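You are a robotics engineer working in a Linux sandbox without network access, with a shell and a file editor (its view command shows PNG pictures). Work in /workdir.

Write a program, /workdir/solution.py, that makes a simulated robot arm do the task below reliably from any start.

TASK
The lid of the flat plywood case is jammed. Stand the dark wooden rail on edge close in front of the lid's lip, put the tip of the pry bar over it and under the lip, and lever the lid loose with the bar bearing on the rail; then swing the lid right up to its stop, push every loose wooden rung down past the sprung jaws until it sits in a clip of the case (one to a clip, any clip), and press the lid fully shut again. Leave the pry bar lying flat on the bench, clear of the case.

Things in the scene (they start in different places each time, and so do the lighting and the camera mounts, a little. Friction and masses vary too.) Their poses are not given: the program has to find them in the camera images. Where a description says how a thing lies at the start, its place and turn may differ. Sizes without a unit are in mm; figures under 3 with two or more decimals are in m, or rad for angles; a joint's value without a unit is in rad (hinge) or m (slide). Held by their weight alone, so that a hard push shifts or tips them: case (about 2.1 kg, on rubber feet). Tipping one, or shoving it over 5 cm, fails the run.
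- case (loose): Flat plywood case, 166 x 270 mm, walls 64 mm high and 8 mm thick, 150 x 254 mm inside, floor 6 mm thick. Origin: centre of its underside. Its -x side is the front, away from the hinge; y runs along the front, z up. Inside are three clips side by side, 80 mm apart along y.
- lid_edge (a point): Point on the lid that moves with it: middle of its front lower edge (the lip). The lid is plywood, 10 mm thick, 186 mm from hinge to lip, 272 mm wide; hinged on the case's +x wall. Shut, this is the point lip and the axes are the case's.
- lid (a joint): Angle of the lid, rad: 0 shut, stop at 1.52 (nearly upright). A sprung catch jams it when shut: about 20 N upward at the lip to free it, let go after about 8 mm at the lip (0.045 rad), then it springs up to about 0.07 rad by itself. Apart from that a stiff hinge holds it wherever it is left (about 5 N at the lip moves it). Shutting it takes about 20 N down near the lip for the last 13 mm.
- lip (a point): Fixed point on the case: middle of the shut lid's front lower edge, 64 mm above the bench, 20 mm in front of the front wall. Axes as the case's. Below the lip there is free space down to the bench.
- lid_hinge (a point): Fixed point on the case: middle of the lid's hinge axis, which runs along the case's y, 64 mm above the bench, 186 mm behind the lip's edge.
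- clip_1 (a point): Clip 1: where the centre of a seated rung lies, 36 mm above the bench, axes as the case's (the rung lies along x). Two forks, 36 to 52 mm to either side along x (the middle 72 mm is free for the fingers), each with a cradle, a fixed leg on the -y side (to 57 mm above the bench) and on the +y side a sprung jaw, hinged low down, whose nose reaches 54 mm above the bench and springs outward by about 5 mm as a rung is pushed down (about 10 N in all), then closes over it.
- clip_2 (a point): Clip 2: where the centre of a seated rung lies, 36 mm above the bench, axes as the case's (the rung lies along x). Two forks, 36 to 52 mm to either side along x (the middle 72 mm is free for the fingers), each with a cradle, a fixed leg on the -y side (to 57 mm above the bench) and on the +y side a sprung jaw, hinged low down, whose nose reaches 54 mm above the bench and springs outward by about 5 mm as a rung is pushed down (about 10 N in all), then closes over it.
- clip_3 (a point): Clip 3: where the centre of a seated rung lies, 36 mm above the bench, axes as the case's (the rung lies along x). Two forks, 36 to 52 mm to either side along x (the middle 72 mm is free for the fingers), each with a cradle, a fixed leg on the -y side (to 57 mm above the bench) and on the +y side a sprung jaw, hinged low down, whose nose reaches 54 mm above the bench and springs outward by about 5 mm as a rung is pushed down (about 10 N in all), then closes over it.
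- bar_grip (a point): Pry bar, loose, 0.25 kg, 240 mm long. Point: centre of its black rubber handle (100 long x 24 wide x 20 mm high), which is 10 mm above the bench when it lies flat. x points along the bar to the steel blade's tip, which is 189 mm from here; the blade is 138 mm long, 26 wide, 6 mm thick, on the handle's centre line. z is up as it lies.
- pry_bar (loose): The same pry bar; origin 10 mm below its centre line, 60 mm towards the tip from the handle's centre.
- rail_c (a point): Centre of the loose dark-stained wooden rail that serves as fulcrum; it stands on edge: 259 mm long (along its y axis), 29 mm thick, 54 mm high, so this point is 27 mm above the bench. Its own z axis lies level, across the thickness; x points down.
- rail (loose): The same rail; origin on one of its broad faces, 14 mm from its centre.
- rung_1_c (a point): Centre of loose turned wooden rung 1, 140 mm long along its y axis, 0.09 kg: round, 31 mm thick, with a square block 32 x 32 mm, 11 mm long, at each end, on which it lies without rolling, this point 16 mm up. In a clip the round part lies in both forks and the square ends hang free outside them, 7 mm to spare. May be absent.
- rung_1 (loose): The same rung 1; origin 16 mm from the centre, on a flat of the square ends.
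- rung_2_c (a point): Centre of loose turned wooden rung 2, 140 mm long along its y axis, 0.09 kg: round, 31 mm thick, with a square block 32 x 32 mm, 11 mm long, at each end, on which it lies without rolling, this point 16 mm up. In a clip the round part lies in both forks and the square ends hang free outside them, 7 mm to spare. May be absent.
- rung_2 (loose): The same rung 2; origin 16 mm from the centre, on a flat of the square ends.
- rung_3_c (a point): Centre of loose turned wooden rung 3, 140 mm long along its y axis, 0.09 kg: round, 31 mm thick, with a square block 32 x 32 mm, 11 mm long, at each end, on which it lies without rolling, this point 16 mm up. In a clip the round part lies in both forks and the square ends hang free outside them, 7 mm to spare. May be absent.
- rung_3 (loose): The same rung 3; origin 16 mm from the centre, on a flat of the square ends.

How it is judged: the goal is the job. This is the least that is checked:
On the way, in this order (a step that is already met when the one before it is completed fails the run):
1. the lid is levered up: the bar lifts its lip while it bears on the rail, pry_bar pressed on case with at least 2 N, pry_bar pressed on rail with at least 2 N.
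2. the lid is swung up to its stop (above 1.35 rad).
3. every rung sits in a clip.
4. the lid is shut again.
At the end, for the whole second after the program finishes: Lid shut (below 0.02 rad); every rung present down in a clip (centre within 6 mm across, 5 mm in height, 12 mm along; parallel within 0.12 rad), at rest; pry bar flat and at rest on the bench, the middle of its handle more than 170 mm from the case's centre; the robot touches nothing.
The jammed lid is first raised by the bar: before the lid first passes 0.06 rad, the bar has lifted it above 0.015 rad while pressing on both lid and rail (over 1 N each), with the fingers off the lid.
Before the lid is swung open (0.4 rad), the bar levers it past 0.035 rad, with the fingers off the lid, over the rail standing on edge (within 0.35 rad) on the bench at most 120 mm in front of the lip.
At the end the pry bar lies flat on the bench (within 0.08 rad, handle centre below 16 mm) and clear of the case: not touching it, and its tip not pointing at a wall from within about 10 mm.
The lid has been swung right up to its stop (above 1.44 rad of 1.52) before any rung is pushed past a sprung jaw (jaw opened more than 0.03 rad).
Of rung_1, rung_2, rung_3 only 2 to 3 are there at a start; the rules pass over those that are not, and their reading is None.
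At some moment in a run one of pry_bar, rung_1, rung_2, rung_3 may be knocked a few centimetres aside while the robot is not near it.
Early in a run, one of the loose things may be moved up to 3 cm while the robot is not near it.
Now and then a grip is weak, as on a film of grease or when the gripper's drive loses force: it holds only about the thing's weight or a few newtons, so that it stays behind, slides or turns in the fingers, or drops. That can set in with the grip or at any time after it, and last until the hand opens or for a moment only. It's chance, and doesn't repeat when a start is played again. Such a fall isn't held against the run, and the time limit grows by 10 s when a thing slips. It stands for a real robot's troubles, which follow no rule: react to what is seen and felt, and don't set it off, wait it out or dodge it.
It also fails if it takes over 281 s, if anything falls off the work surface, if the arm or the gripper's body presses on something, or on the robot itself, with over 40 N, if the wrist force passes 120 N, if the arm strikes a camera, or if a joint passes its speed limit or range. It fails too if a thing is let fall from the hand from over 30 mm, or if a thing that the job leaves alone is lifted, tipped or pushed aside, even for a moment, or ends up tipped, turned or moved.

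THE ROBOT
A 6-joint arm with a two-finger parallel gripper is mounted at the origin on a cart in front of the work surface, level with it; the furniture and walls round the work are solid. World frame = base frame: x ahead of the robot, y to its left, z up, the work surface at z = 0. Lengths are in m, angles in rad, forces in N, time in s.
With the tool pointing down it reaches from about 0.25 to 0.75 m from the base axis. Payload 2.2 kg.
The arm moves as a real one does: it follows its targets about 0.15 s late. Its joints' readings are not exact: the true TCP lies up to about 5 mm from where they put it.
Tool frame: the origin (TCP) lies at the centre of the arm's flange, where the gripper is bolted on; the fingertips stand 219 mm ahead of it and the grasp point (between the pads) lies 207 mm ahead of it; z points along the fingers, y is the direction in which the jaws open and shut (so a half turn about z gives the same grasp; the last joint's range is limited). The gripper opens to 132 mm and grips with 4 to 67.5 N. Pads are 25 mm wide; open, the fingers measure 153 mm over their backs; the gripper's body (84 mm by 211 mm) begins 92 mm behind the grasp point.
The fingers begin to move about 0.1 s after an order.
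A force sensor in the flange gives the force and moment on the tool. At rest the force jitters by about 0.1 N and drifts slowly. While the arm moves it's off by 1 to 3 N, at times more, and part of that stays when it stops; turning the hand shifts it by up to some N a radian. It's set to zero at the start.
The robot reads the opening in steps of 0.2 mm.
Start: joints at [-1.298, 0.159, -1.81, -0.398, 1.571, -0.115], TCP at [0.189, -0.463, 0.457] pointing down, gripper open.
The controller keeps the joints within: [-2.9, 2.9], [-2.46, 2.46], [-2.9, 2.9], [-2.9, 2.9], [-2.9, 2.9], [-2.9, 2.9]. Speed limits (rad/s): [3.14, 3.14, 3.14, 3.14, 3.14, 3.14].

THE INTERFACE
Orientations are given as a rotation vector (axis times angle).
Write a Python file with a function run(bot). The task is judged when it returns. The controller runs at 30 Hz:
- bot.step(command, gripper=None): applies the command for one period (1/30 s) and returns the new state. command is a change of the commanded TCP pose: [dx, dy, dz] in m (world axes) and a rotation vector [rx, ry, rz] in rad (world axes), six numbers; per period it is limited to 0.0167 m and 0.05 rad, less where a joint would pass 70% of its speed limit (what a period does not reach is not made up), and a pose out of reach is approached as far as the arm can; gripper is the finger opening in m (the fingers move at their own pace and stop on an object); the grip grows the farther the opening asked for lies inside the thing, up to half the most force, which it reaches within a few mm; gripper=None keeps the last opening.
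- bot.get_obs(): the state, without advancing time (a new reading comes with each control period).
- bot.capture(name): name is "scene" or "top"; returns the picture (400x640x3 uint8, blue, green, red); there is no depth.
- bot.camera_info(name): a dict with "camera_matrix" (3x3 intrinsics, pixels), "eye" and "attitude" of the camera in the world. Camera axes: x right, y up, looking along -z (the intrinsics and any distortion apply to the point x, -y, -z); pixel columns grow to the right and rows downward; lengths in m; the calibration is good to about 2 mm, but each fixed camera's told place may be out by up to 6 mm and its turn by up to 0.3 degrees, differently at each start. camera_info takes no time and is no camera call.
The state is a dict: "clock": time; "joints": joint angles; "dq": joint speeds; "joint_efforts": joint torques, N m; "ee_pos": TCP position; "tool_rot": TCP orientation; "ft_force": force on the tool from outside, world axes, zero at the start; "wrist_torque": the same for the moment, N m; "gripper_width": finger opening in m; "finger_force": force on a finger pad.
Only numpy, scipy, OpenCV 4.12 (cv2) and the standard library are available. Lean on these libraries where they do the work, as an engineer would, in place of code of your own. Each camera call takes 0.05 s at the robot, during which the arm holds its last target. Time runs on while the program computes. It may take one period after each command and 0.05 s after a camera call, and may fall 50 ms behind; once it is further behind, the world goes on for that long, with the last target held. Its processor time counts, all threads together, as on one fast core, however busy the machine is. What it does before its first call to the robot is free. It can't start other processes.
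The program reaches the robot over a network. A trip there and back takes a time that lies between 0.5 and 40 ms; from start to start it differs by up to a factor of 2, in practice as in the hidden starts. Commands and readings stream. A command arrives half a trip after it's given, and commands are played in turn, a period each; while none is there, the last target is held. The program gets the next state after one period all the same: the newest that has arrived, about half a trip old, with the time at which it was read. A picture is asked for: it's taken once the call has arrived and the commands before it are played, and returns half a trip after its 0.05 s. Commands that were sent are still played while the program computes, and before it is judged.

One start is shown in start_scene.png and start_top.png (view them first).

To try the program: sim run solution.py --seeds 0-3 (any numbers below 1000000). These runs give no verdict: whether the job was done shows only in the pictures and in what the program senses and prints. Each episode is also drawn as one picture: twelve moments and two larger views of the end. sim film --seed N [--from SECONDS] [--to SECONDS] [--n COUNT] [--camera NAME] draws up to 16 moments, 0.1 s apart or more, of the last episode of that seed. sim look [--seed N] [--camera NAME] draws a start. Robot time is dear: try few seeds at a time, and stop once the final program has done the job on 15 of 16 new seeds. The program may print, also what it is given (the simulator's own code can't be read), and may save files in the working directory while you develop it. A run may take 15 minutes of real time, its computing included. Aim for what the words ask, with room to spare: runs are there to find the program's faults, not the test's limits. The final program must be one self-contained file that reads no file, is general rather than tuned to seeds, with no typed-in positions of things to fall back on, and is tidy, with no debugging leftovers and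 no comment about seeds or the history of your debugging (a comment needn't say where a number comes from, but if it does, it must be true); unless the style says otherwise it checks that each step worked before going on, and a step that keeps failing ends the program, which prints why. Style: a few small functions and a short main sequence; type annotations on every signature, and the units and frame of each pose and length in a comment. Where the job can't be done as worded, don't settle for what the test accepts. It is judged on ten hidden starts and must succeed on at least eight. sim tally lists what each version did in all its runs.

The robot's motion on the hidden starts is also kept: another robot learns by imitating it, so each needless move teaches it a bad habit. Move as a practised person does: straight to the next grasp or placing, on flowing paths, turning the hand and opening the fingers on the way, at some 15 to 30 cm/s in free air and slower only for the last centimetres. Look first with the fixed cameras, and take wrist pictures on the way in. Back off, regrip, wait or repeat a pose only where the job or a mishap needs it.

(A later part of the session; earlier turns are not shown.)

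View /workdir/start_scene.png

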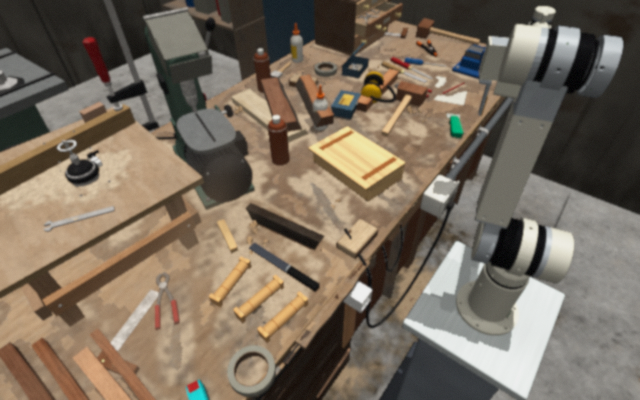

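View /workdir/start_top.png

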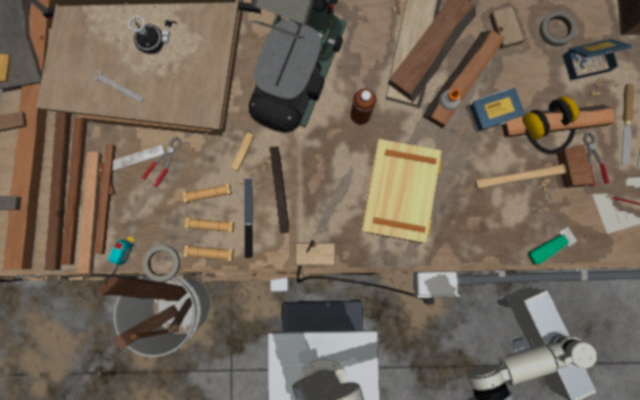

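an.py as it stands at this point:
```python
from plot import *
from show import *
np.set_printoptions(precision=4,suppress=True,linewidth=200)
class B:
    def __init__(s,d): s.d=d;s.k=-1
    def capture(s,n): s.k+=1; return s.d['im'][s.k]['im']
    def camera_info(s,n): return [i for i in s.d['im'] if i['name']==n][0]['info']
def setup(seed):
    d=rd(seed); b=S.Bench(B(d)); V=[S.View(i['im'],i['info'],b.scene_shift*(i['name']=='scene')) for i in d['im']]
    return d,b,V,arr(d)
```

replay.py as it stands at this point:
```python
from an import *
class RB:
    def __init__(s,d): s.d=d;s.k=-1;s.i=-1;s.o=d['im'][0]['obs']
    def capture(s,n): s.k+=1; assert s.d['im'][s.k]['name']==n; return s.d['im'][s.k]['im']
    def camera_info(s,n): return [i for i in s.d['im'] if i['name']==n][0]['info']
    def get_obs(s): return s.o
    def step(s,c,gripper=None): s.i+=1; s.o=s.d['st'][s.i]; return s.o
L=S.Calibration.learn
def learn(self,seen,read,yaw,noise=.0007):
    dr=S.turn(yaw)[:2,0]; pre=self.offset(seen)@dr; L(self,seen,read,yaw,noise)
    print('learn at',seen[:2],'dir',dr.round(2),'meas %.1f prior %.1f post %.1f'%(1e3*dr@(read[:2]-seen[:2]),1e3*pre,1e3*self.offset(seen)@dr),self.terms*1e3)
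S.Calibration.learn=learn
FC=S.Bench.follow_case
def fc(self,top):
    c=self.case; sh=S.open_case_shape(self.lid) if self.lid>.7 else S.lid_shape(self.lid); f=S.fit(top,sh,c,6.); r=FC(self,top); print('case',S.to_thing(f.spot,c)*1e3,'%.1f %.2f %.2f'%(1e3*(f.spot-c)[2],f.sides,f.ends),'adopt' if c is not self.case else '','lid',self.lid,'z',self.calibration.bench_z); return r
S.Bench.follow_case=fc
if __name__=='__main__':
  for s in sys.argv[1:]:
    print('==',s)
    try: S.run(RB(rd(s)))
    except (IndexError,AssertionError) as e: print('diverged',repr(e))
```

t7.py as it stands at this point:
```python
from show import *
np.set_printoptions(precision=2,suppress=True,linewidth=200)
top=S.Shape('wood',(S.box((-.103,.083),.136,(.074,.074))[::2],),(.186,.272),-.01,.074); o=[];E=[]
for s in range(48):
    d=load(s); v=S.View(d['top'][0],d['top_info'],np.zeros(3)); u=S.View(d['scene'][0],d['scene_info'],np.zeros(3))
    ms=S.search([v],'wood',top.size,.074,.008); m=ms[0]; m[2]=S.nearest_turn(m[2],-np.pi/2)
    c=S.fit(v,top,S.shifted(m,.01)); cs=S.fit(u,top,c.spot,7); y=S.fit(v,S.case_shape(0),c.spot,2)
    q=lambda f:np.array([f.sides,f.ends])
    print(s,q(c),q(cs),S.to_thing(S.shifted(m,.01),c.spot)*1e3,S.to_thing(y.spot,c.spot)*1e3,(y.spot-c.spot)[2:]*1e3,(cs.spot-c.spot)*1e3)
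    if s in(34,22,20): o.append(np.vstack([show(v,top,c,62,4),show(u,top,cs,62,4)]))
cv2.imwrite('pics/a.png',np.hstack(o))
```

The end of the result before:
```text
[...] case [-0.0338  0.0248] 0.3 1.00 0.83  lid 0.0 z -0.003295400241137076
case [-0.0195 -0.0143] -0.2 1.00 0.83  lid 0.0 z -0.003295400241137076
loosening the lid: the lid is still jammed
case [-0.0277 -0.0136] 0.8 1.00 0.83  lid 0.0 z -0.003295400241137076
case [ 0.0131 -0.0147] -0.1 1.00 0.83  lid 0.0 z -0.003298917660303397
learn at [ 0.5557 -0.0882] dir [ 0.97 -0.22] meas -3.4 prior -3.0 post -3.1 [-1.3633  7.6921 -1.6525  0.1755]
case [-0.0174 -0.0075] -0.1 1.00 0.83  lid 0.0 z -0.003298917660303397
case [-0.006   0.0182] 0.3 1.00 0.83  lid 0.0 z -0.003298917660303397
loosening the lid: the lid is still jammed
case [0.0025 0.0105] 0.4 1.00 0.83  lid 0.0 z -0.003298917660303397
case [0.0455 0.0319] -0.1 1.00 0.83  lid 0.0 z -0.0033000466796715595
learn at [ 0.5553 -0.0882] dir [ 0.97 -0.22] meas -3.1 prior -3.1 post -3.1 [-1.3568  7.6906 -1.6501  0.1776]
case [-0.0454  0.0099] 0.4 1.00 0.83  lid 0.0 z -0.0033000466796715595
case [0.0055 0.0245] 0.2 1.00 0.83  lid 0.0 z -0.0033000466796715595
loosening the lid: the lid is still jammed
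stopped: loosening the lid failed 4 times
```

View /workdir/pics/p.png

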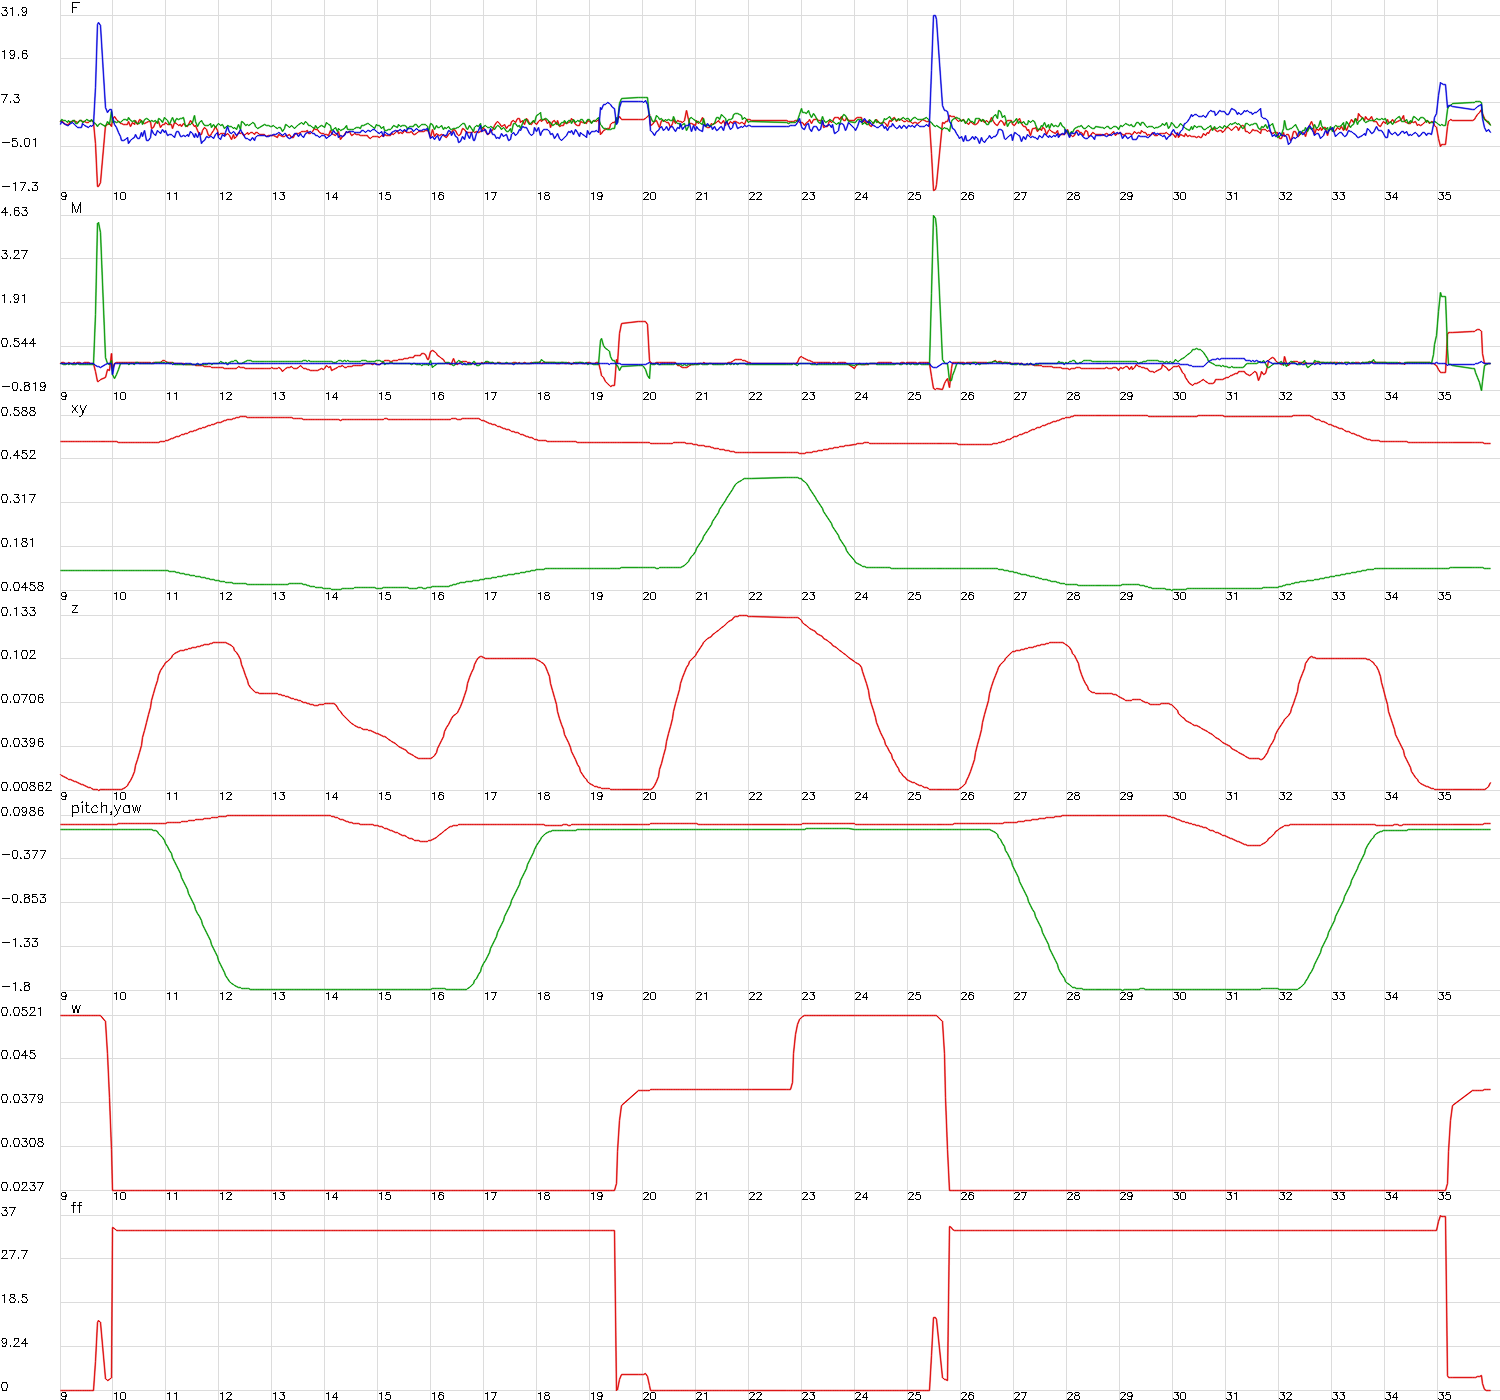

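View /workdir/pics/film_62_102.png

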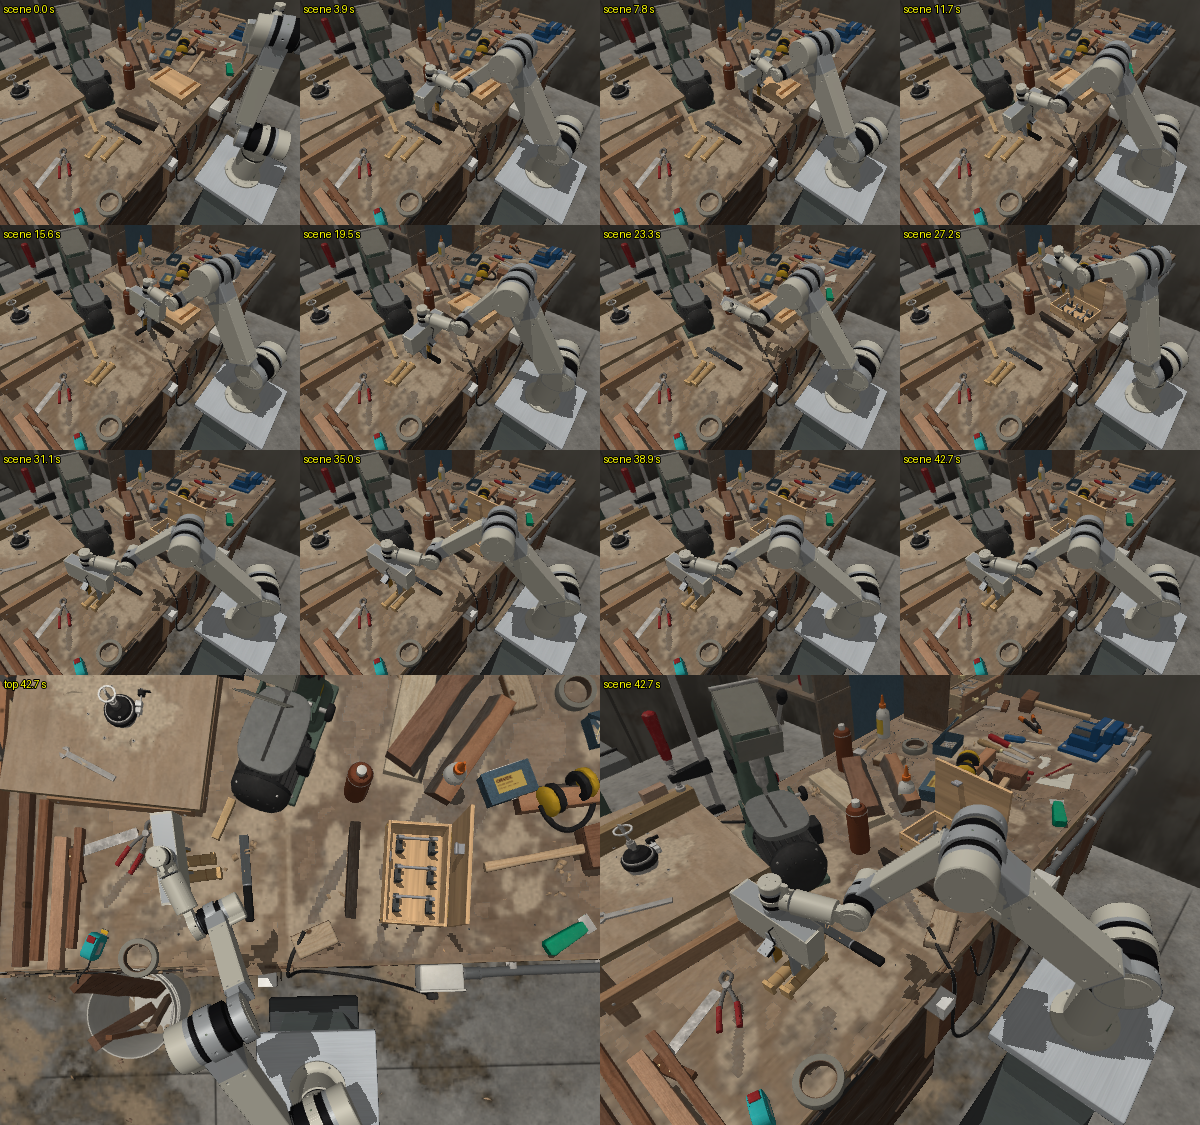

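```bash
cd /workdir && python3 - <<'E'
from an import *
d,b,V,A=setup(100)
print([(k,i['name'][0],round(i['obs']['clock'],1)) for k,i in enumerate(d['im'])])
ks=[k for k,i in enumerate(d['im']) if i['name']=='top']
o=[]
for k in ks[:9]:
    im=d['im'][k]['im'][110:310,220:470]; im=cv2.resize(im,None,fx=2.,fy=2.,interpolation=cv2.INTER_CUBIC); cv2.putText(im,str(k),(5,20),0,.7,(0,255,0),2); o.append(im)
cv2.imwrite('pics/a.png',np.vstack([np.hstack(o[i:i+3]) for i in (0,3,6)]))
d,b,V,A=setup(102)
print([(k,i['name'][0],round(i['obs']['clock'],1)) for k,i in enumerate(d['im'])])
ks=[k for k,i in enumerate(d['im']) if i['name']=='top']
o=[]
for k in [ks[0]]+ks[4:9]:
    im=d['im'][k]['im'][130:250,140:290]; im=cv2.resize(im,None,fx=3.3,fy=3.3,interpolation=cv2.INTER_CUBIC); cv2.putText(im,str(k),(5,20),0,.7,(0,255,0),2); o.append(im)
    print(k,[(x.spot,round(x.likeness(),2)) for x in S.find_sticks(V[k],b.case)])
cv2.imwrite('pics/b.png',np.vstack([np.hstack(o[i:i+3]) for i in (0,3)]))
E
```

View /workdir/pics/a.png

View /workdir/pics/b.png

```text
[(0, 't', 0.1), (1, 's', 0.1), (2, 's', 0.4), (3, 's', 2.8), (4, 't', 3.9), (5, 's', 6.5), (6, 's', 8.0), (7, 't', 9.8), (8, 't', 12.8), (9, 't', 19.7), (10, 's', 19.7), (11, 't', 19.8), (12, 't', 22.1), (13, 's', 22.3), (14, 't', 22.3), (15, 's', 22.4), (16, 't', 22.5), (17, 's', 22.6), (18, 's', 22.7), (19, 's', 24.0), (20, 't', 25.6), (21, 't', 28.6), (22, 't', 35.4), (23, 's', 35.4), (24, 't', 35.5), (25, 't', 37.9), (26, 's', 38.0), (27, 't', 38.1), (28, 's', 38.2), (29, 's', 38.2), (30, 's', 39.5), (31, 't', 41.2), (32, 't', 44.2), (33, 't', 50.8), (34, 's', 50.8), (35, 't', 50.9), (36, 't', 53.3), (37, 's', 53.4), (38, 't', 53.5), (39, 's', 53.6), (40, 's', 53.6), (41, 's', 54.9), (42, 't', 56.6), (43, 't', 59.6), (44, 't', 66.3), (45, 's', 66.4)]
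[(0, 't', 0.1), (1, 's', 0.1), (2, 's', 0.7), (3, 's', 3.3), (4, 't', 4.5), (5, 's', 7.4), (6, 's', 9.1), (7, 't', 11.0), (8, 't', 14.0), (9, 't', 20.8), (10, 's', 20.9), (11, 't', 26.3), (12, 's', 26.3), (13, 's', 29.0), (14, 't', 29.8), (15, 's', 30.8), (16, 't', 30.8), (17, 't', 33.2), (18, 's', 33.3), (19, 's', 34.8), (20, 't', 35.6), (21, 's', 36.6), (22, 's', 37.2), (23, 't', 38.1), (24, 's', 39.0), (25, 's', 39.6), (26, 't', 40.5)]
0 [(array([ 0.5416,  0.2868, -1.4821]), np.float64(1.0)), (array([ 0.6121,  0.3297, -1.3672]), np.float64(0.97)), (array([ 0.7464,  0.2359, -0.4255]), np.float64(0.36))]
9 [(array([ 0.7463,  0.2359, -0.4231]), np.float64(0.42)), (array([ 0.6127,  0.3295, -1.3783]), np.float64(0.94))]
11 [(array([ 0.5757,  0.3125, -1.4705]), np.float64(1.0)), (array([ 0.7465,  0.2359, -0.4237]), np.float64(0.45)), (array([ 0.6124,  0.3297, -1.3781]), np.float64(0.91))]
14 [(array([ 0.7461,  0.2361, -0.4252]), np.float64(0.35))]
16 [(array([ 0.7464,  0.2359, -0.4249]), np.float64(0.38))]
17 [(array([ 0.5798,  0.3149, -1.4591]), np.float64(1.0)), (array([ 0.6245,  0.332 , -1.4887]), np.float64(1.0)), (array([ 0.7459,  0.2361, -0.4269]), np.float64(0.4))]
```

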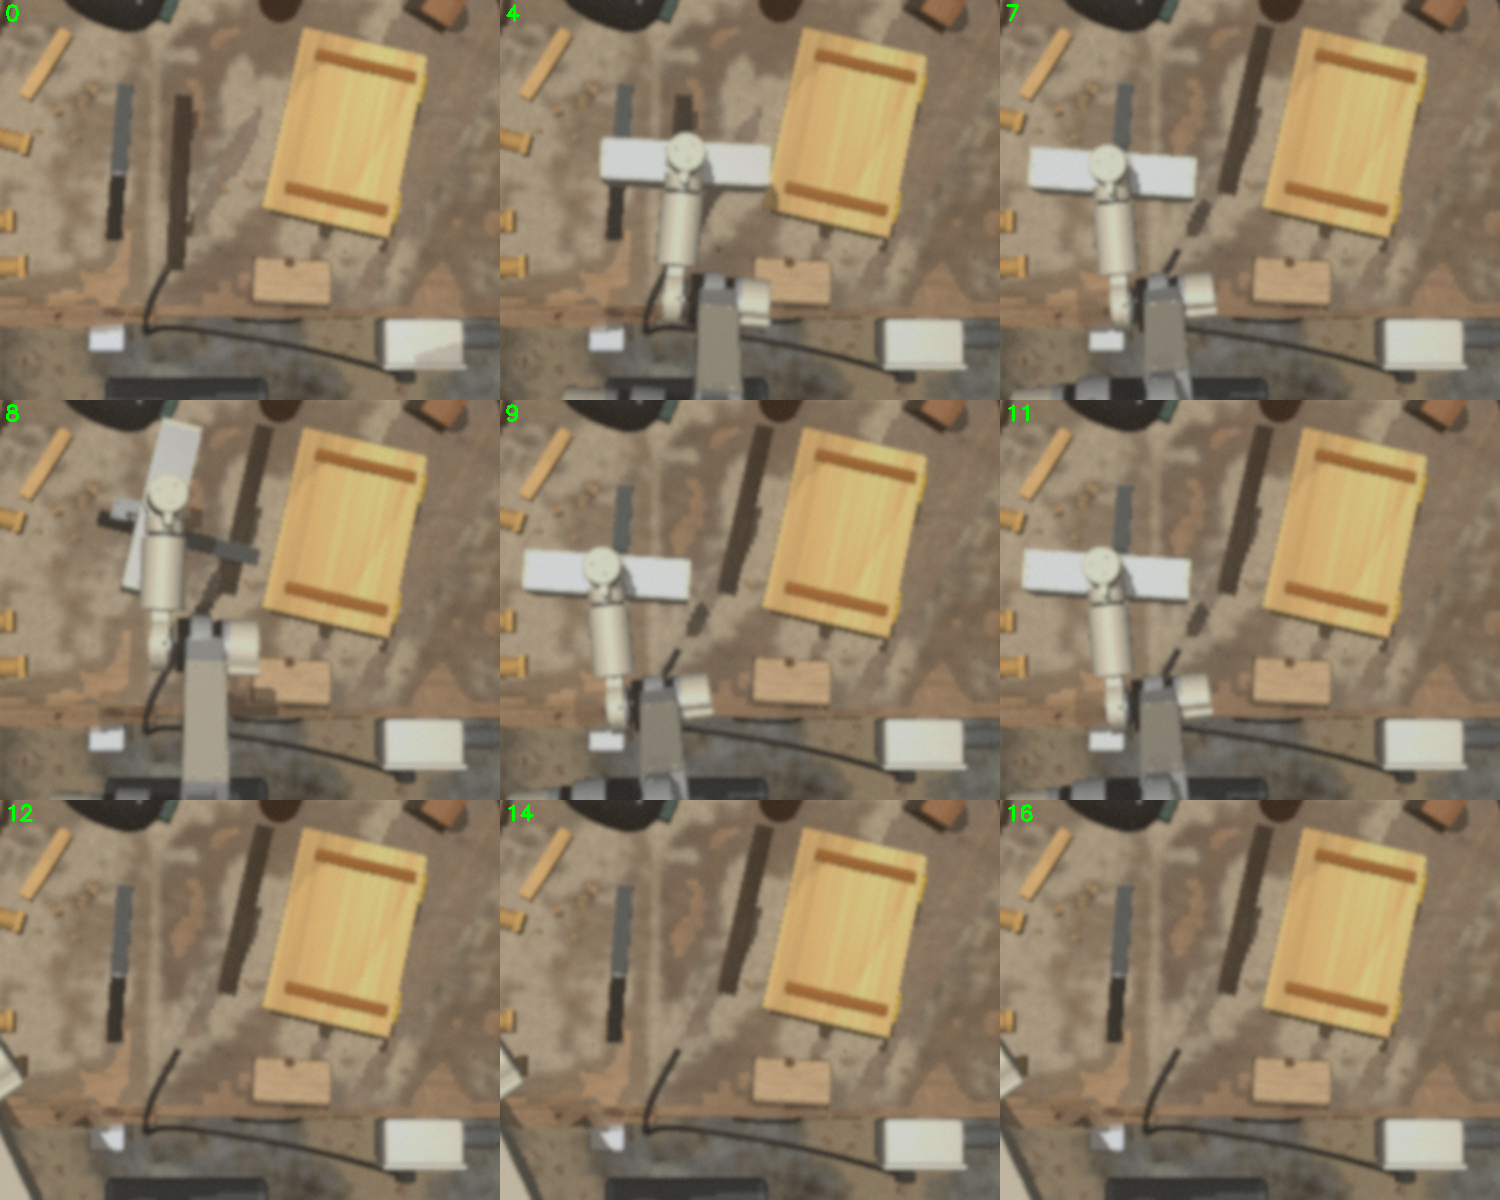

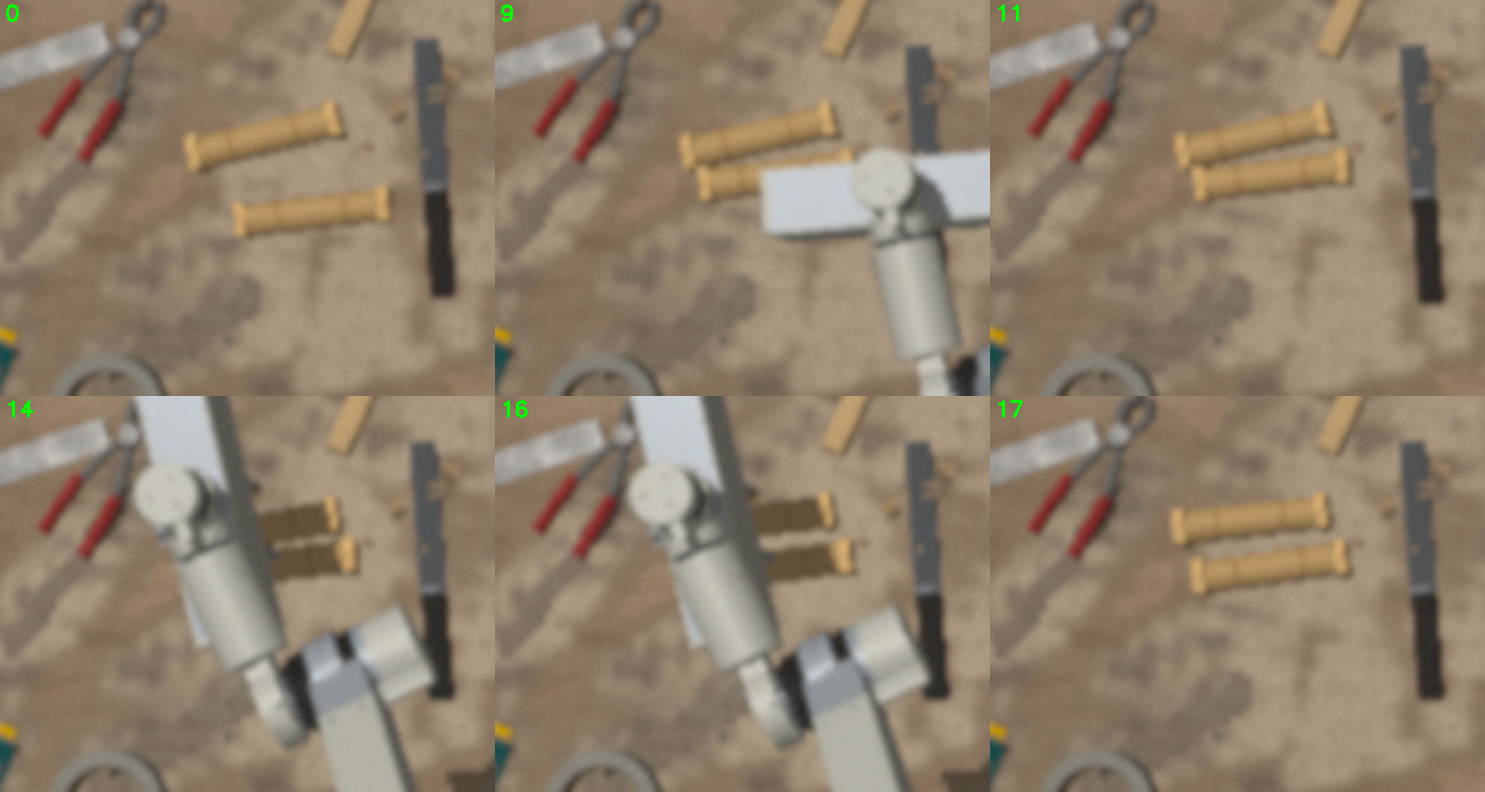

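```bash
cd /workdir && cat > t14.py <<'E'
from replay import *
S.Calibration.learn=L; S.Bench.follow_case=FC
F0=S.fit; out=[]
def fit(view,shape,guess,reach=5.):
    r=F0(view,shape,guess,reach)
    if (shape.cue=='steel' or (shape is S.RAIL and reach==5. and bot.k>5)) and bot.d['im'][bot.k]['name']=='top':
        print(bot.k,shape.cue,S.to_thing(r.spot,guess)*1e3,r.spot[2]-guess[2],r.sides,r.ends)
        im=bot.d['im'][bot.k]['im']; c=r.pixels.mean(0).astype(int); Z=7; h=35 if shape.cue=='steel' else 50; Z=490/(2*h)
        cr=cv2.resize(im[c[1]-h:c[1]+h,c[0]-h:c[0]+h],(490,490),interpolation=cv2.INTER_CUBIC)
        pts,_,_=S.outline(view,shape,r.spot)
        for p in view.project(S.to_world(pts,r.spot)): cv2.circle(cr,tuple(((p-c+h+.5)*Z).astype(int)),1,(0,255,0),-1)
        out.append(cr)
    return r
S.fit=fit
BD=S.bear_down
def bd(arm,lever):
    print('lever len',lever.length,'y',lever.y,'under',lever.under,'edge',lever.edge(1)); BD(arm,lever)
S.bear_down=bd
for s in sys.argv[1:]:
    bot=RB(rd(s))
    try: S.run(bot)
    except (IndexError,AssertionError) as e: print('diverged',repr(e))
out=out[:9]
while len(out)%3: out.append(out[0]*0)
cv2.imwrite('pics/a.png',np.vstack([np.hstack(out[i:i+3]) for i in range(0,len(out),3)]))
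E
python3 t14.py 100; python3 plot.py 100 27 64; sim tally | tail -4
```

View /workdir/pics/a.png

```text
7 dark [ 5.841  -6.1827] 0.004340688554211158 0.8367346938775511 0.375
8 steel [19.0552 -0.7525] 0.04468711536323422 0.65625 1.0
lever len 0.179894430358008 y -0.07 under 0.005059400971016477 edge -0.14143916733482026
loosening the lid: the lid is still jammed
16 dark [-3.1972 -0.1427] 0.028885030023913766 0.2653061224489796 0.125
16 dark [ 5.6692 -3.7448] -0.04714881333106344 0.8571428571428571 0.5
20 dark [ 0.1413 -0.0176] -0.0004053279315862357 0.8367346938775511 0.5
21 steel [19.2463 -3.2293] 0.022160777766532247 0.78125 1.0
lever len 0.1802067649295685 y -0.06000000000000001 under 0.005077449272005786 edge -0.14144119758175597
loosening the lid: the lid is still jammed
31 dark [ 0.1577 -0.0049] -0.00040223345163362123 0.8571428571428571 0.5
32 steel [19.2203 -6.1125] 0.05158359628704123 0.6875 1.0
lever len 0.18000611082195148 y -0.06000000000000001 under 0.005068146612324849 edge -0.1414636791442468
loosening the lid: the lid is still jammed
42 dark [-0.1144  0.0033] 0.00011408485797573253 0.8367346938775511 0.5
43 steel [19.3243 -5.8763] 0.04625513376522861 0.75 1.0
lever len 0.18015208042618522 y -0.06000000000000001 under 0.005071954152833204 edge -0.14145923875584251
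loosening the lid: the lid is still jammed
stopped: loosening the lid failed 4 times
version 4, e2.py: 1 runs, on seeds 0; peak wrist force 42 N, highest fall 0 mm, largest shift of a thing to be left alone 0 mm
version 5, dev.py: 9 runs, on seeds 4,21-23,100-103; peak wrist force 56 N, highest fall 0 mm, largest shift of a thing to be left alone 0 mm
version 6, f1.py: 1 runs, on seeds 21; peak wrist force 51 N, highest fall 0 mm, largest shift of a thing to be left alone 0 mm
The program as it stands hasn't run.
```

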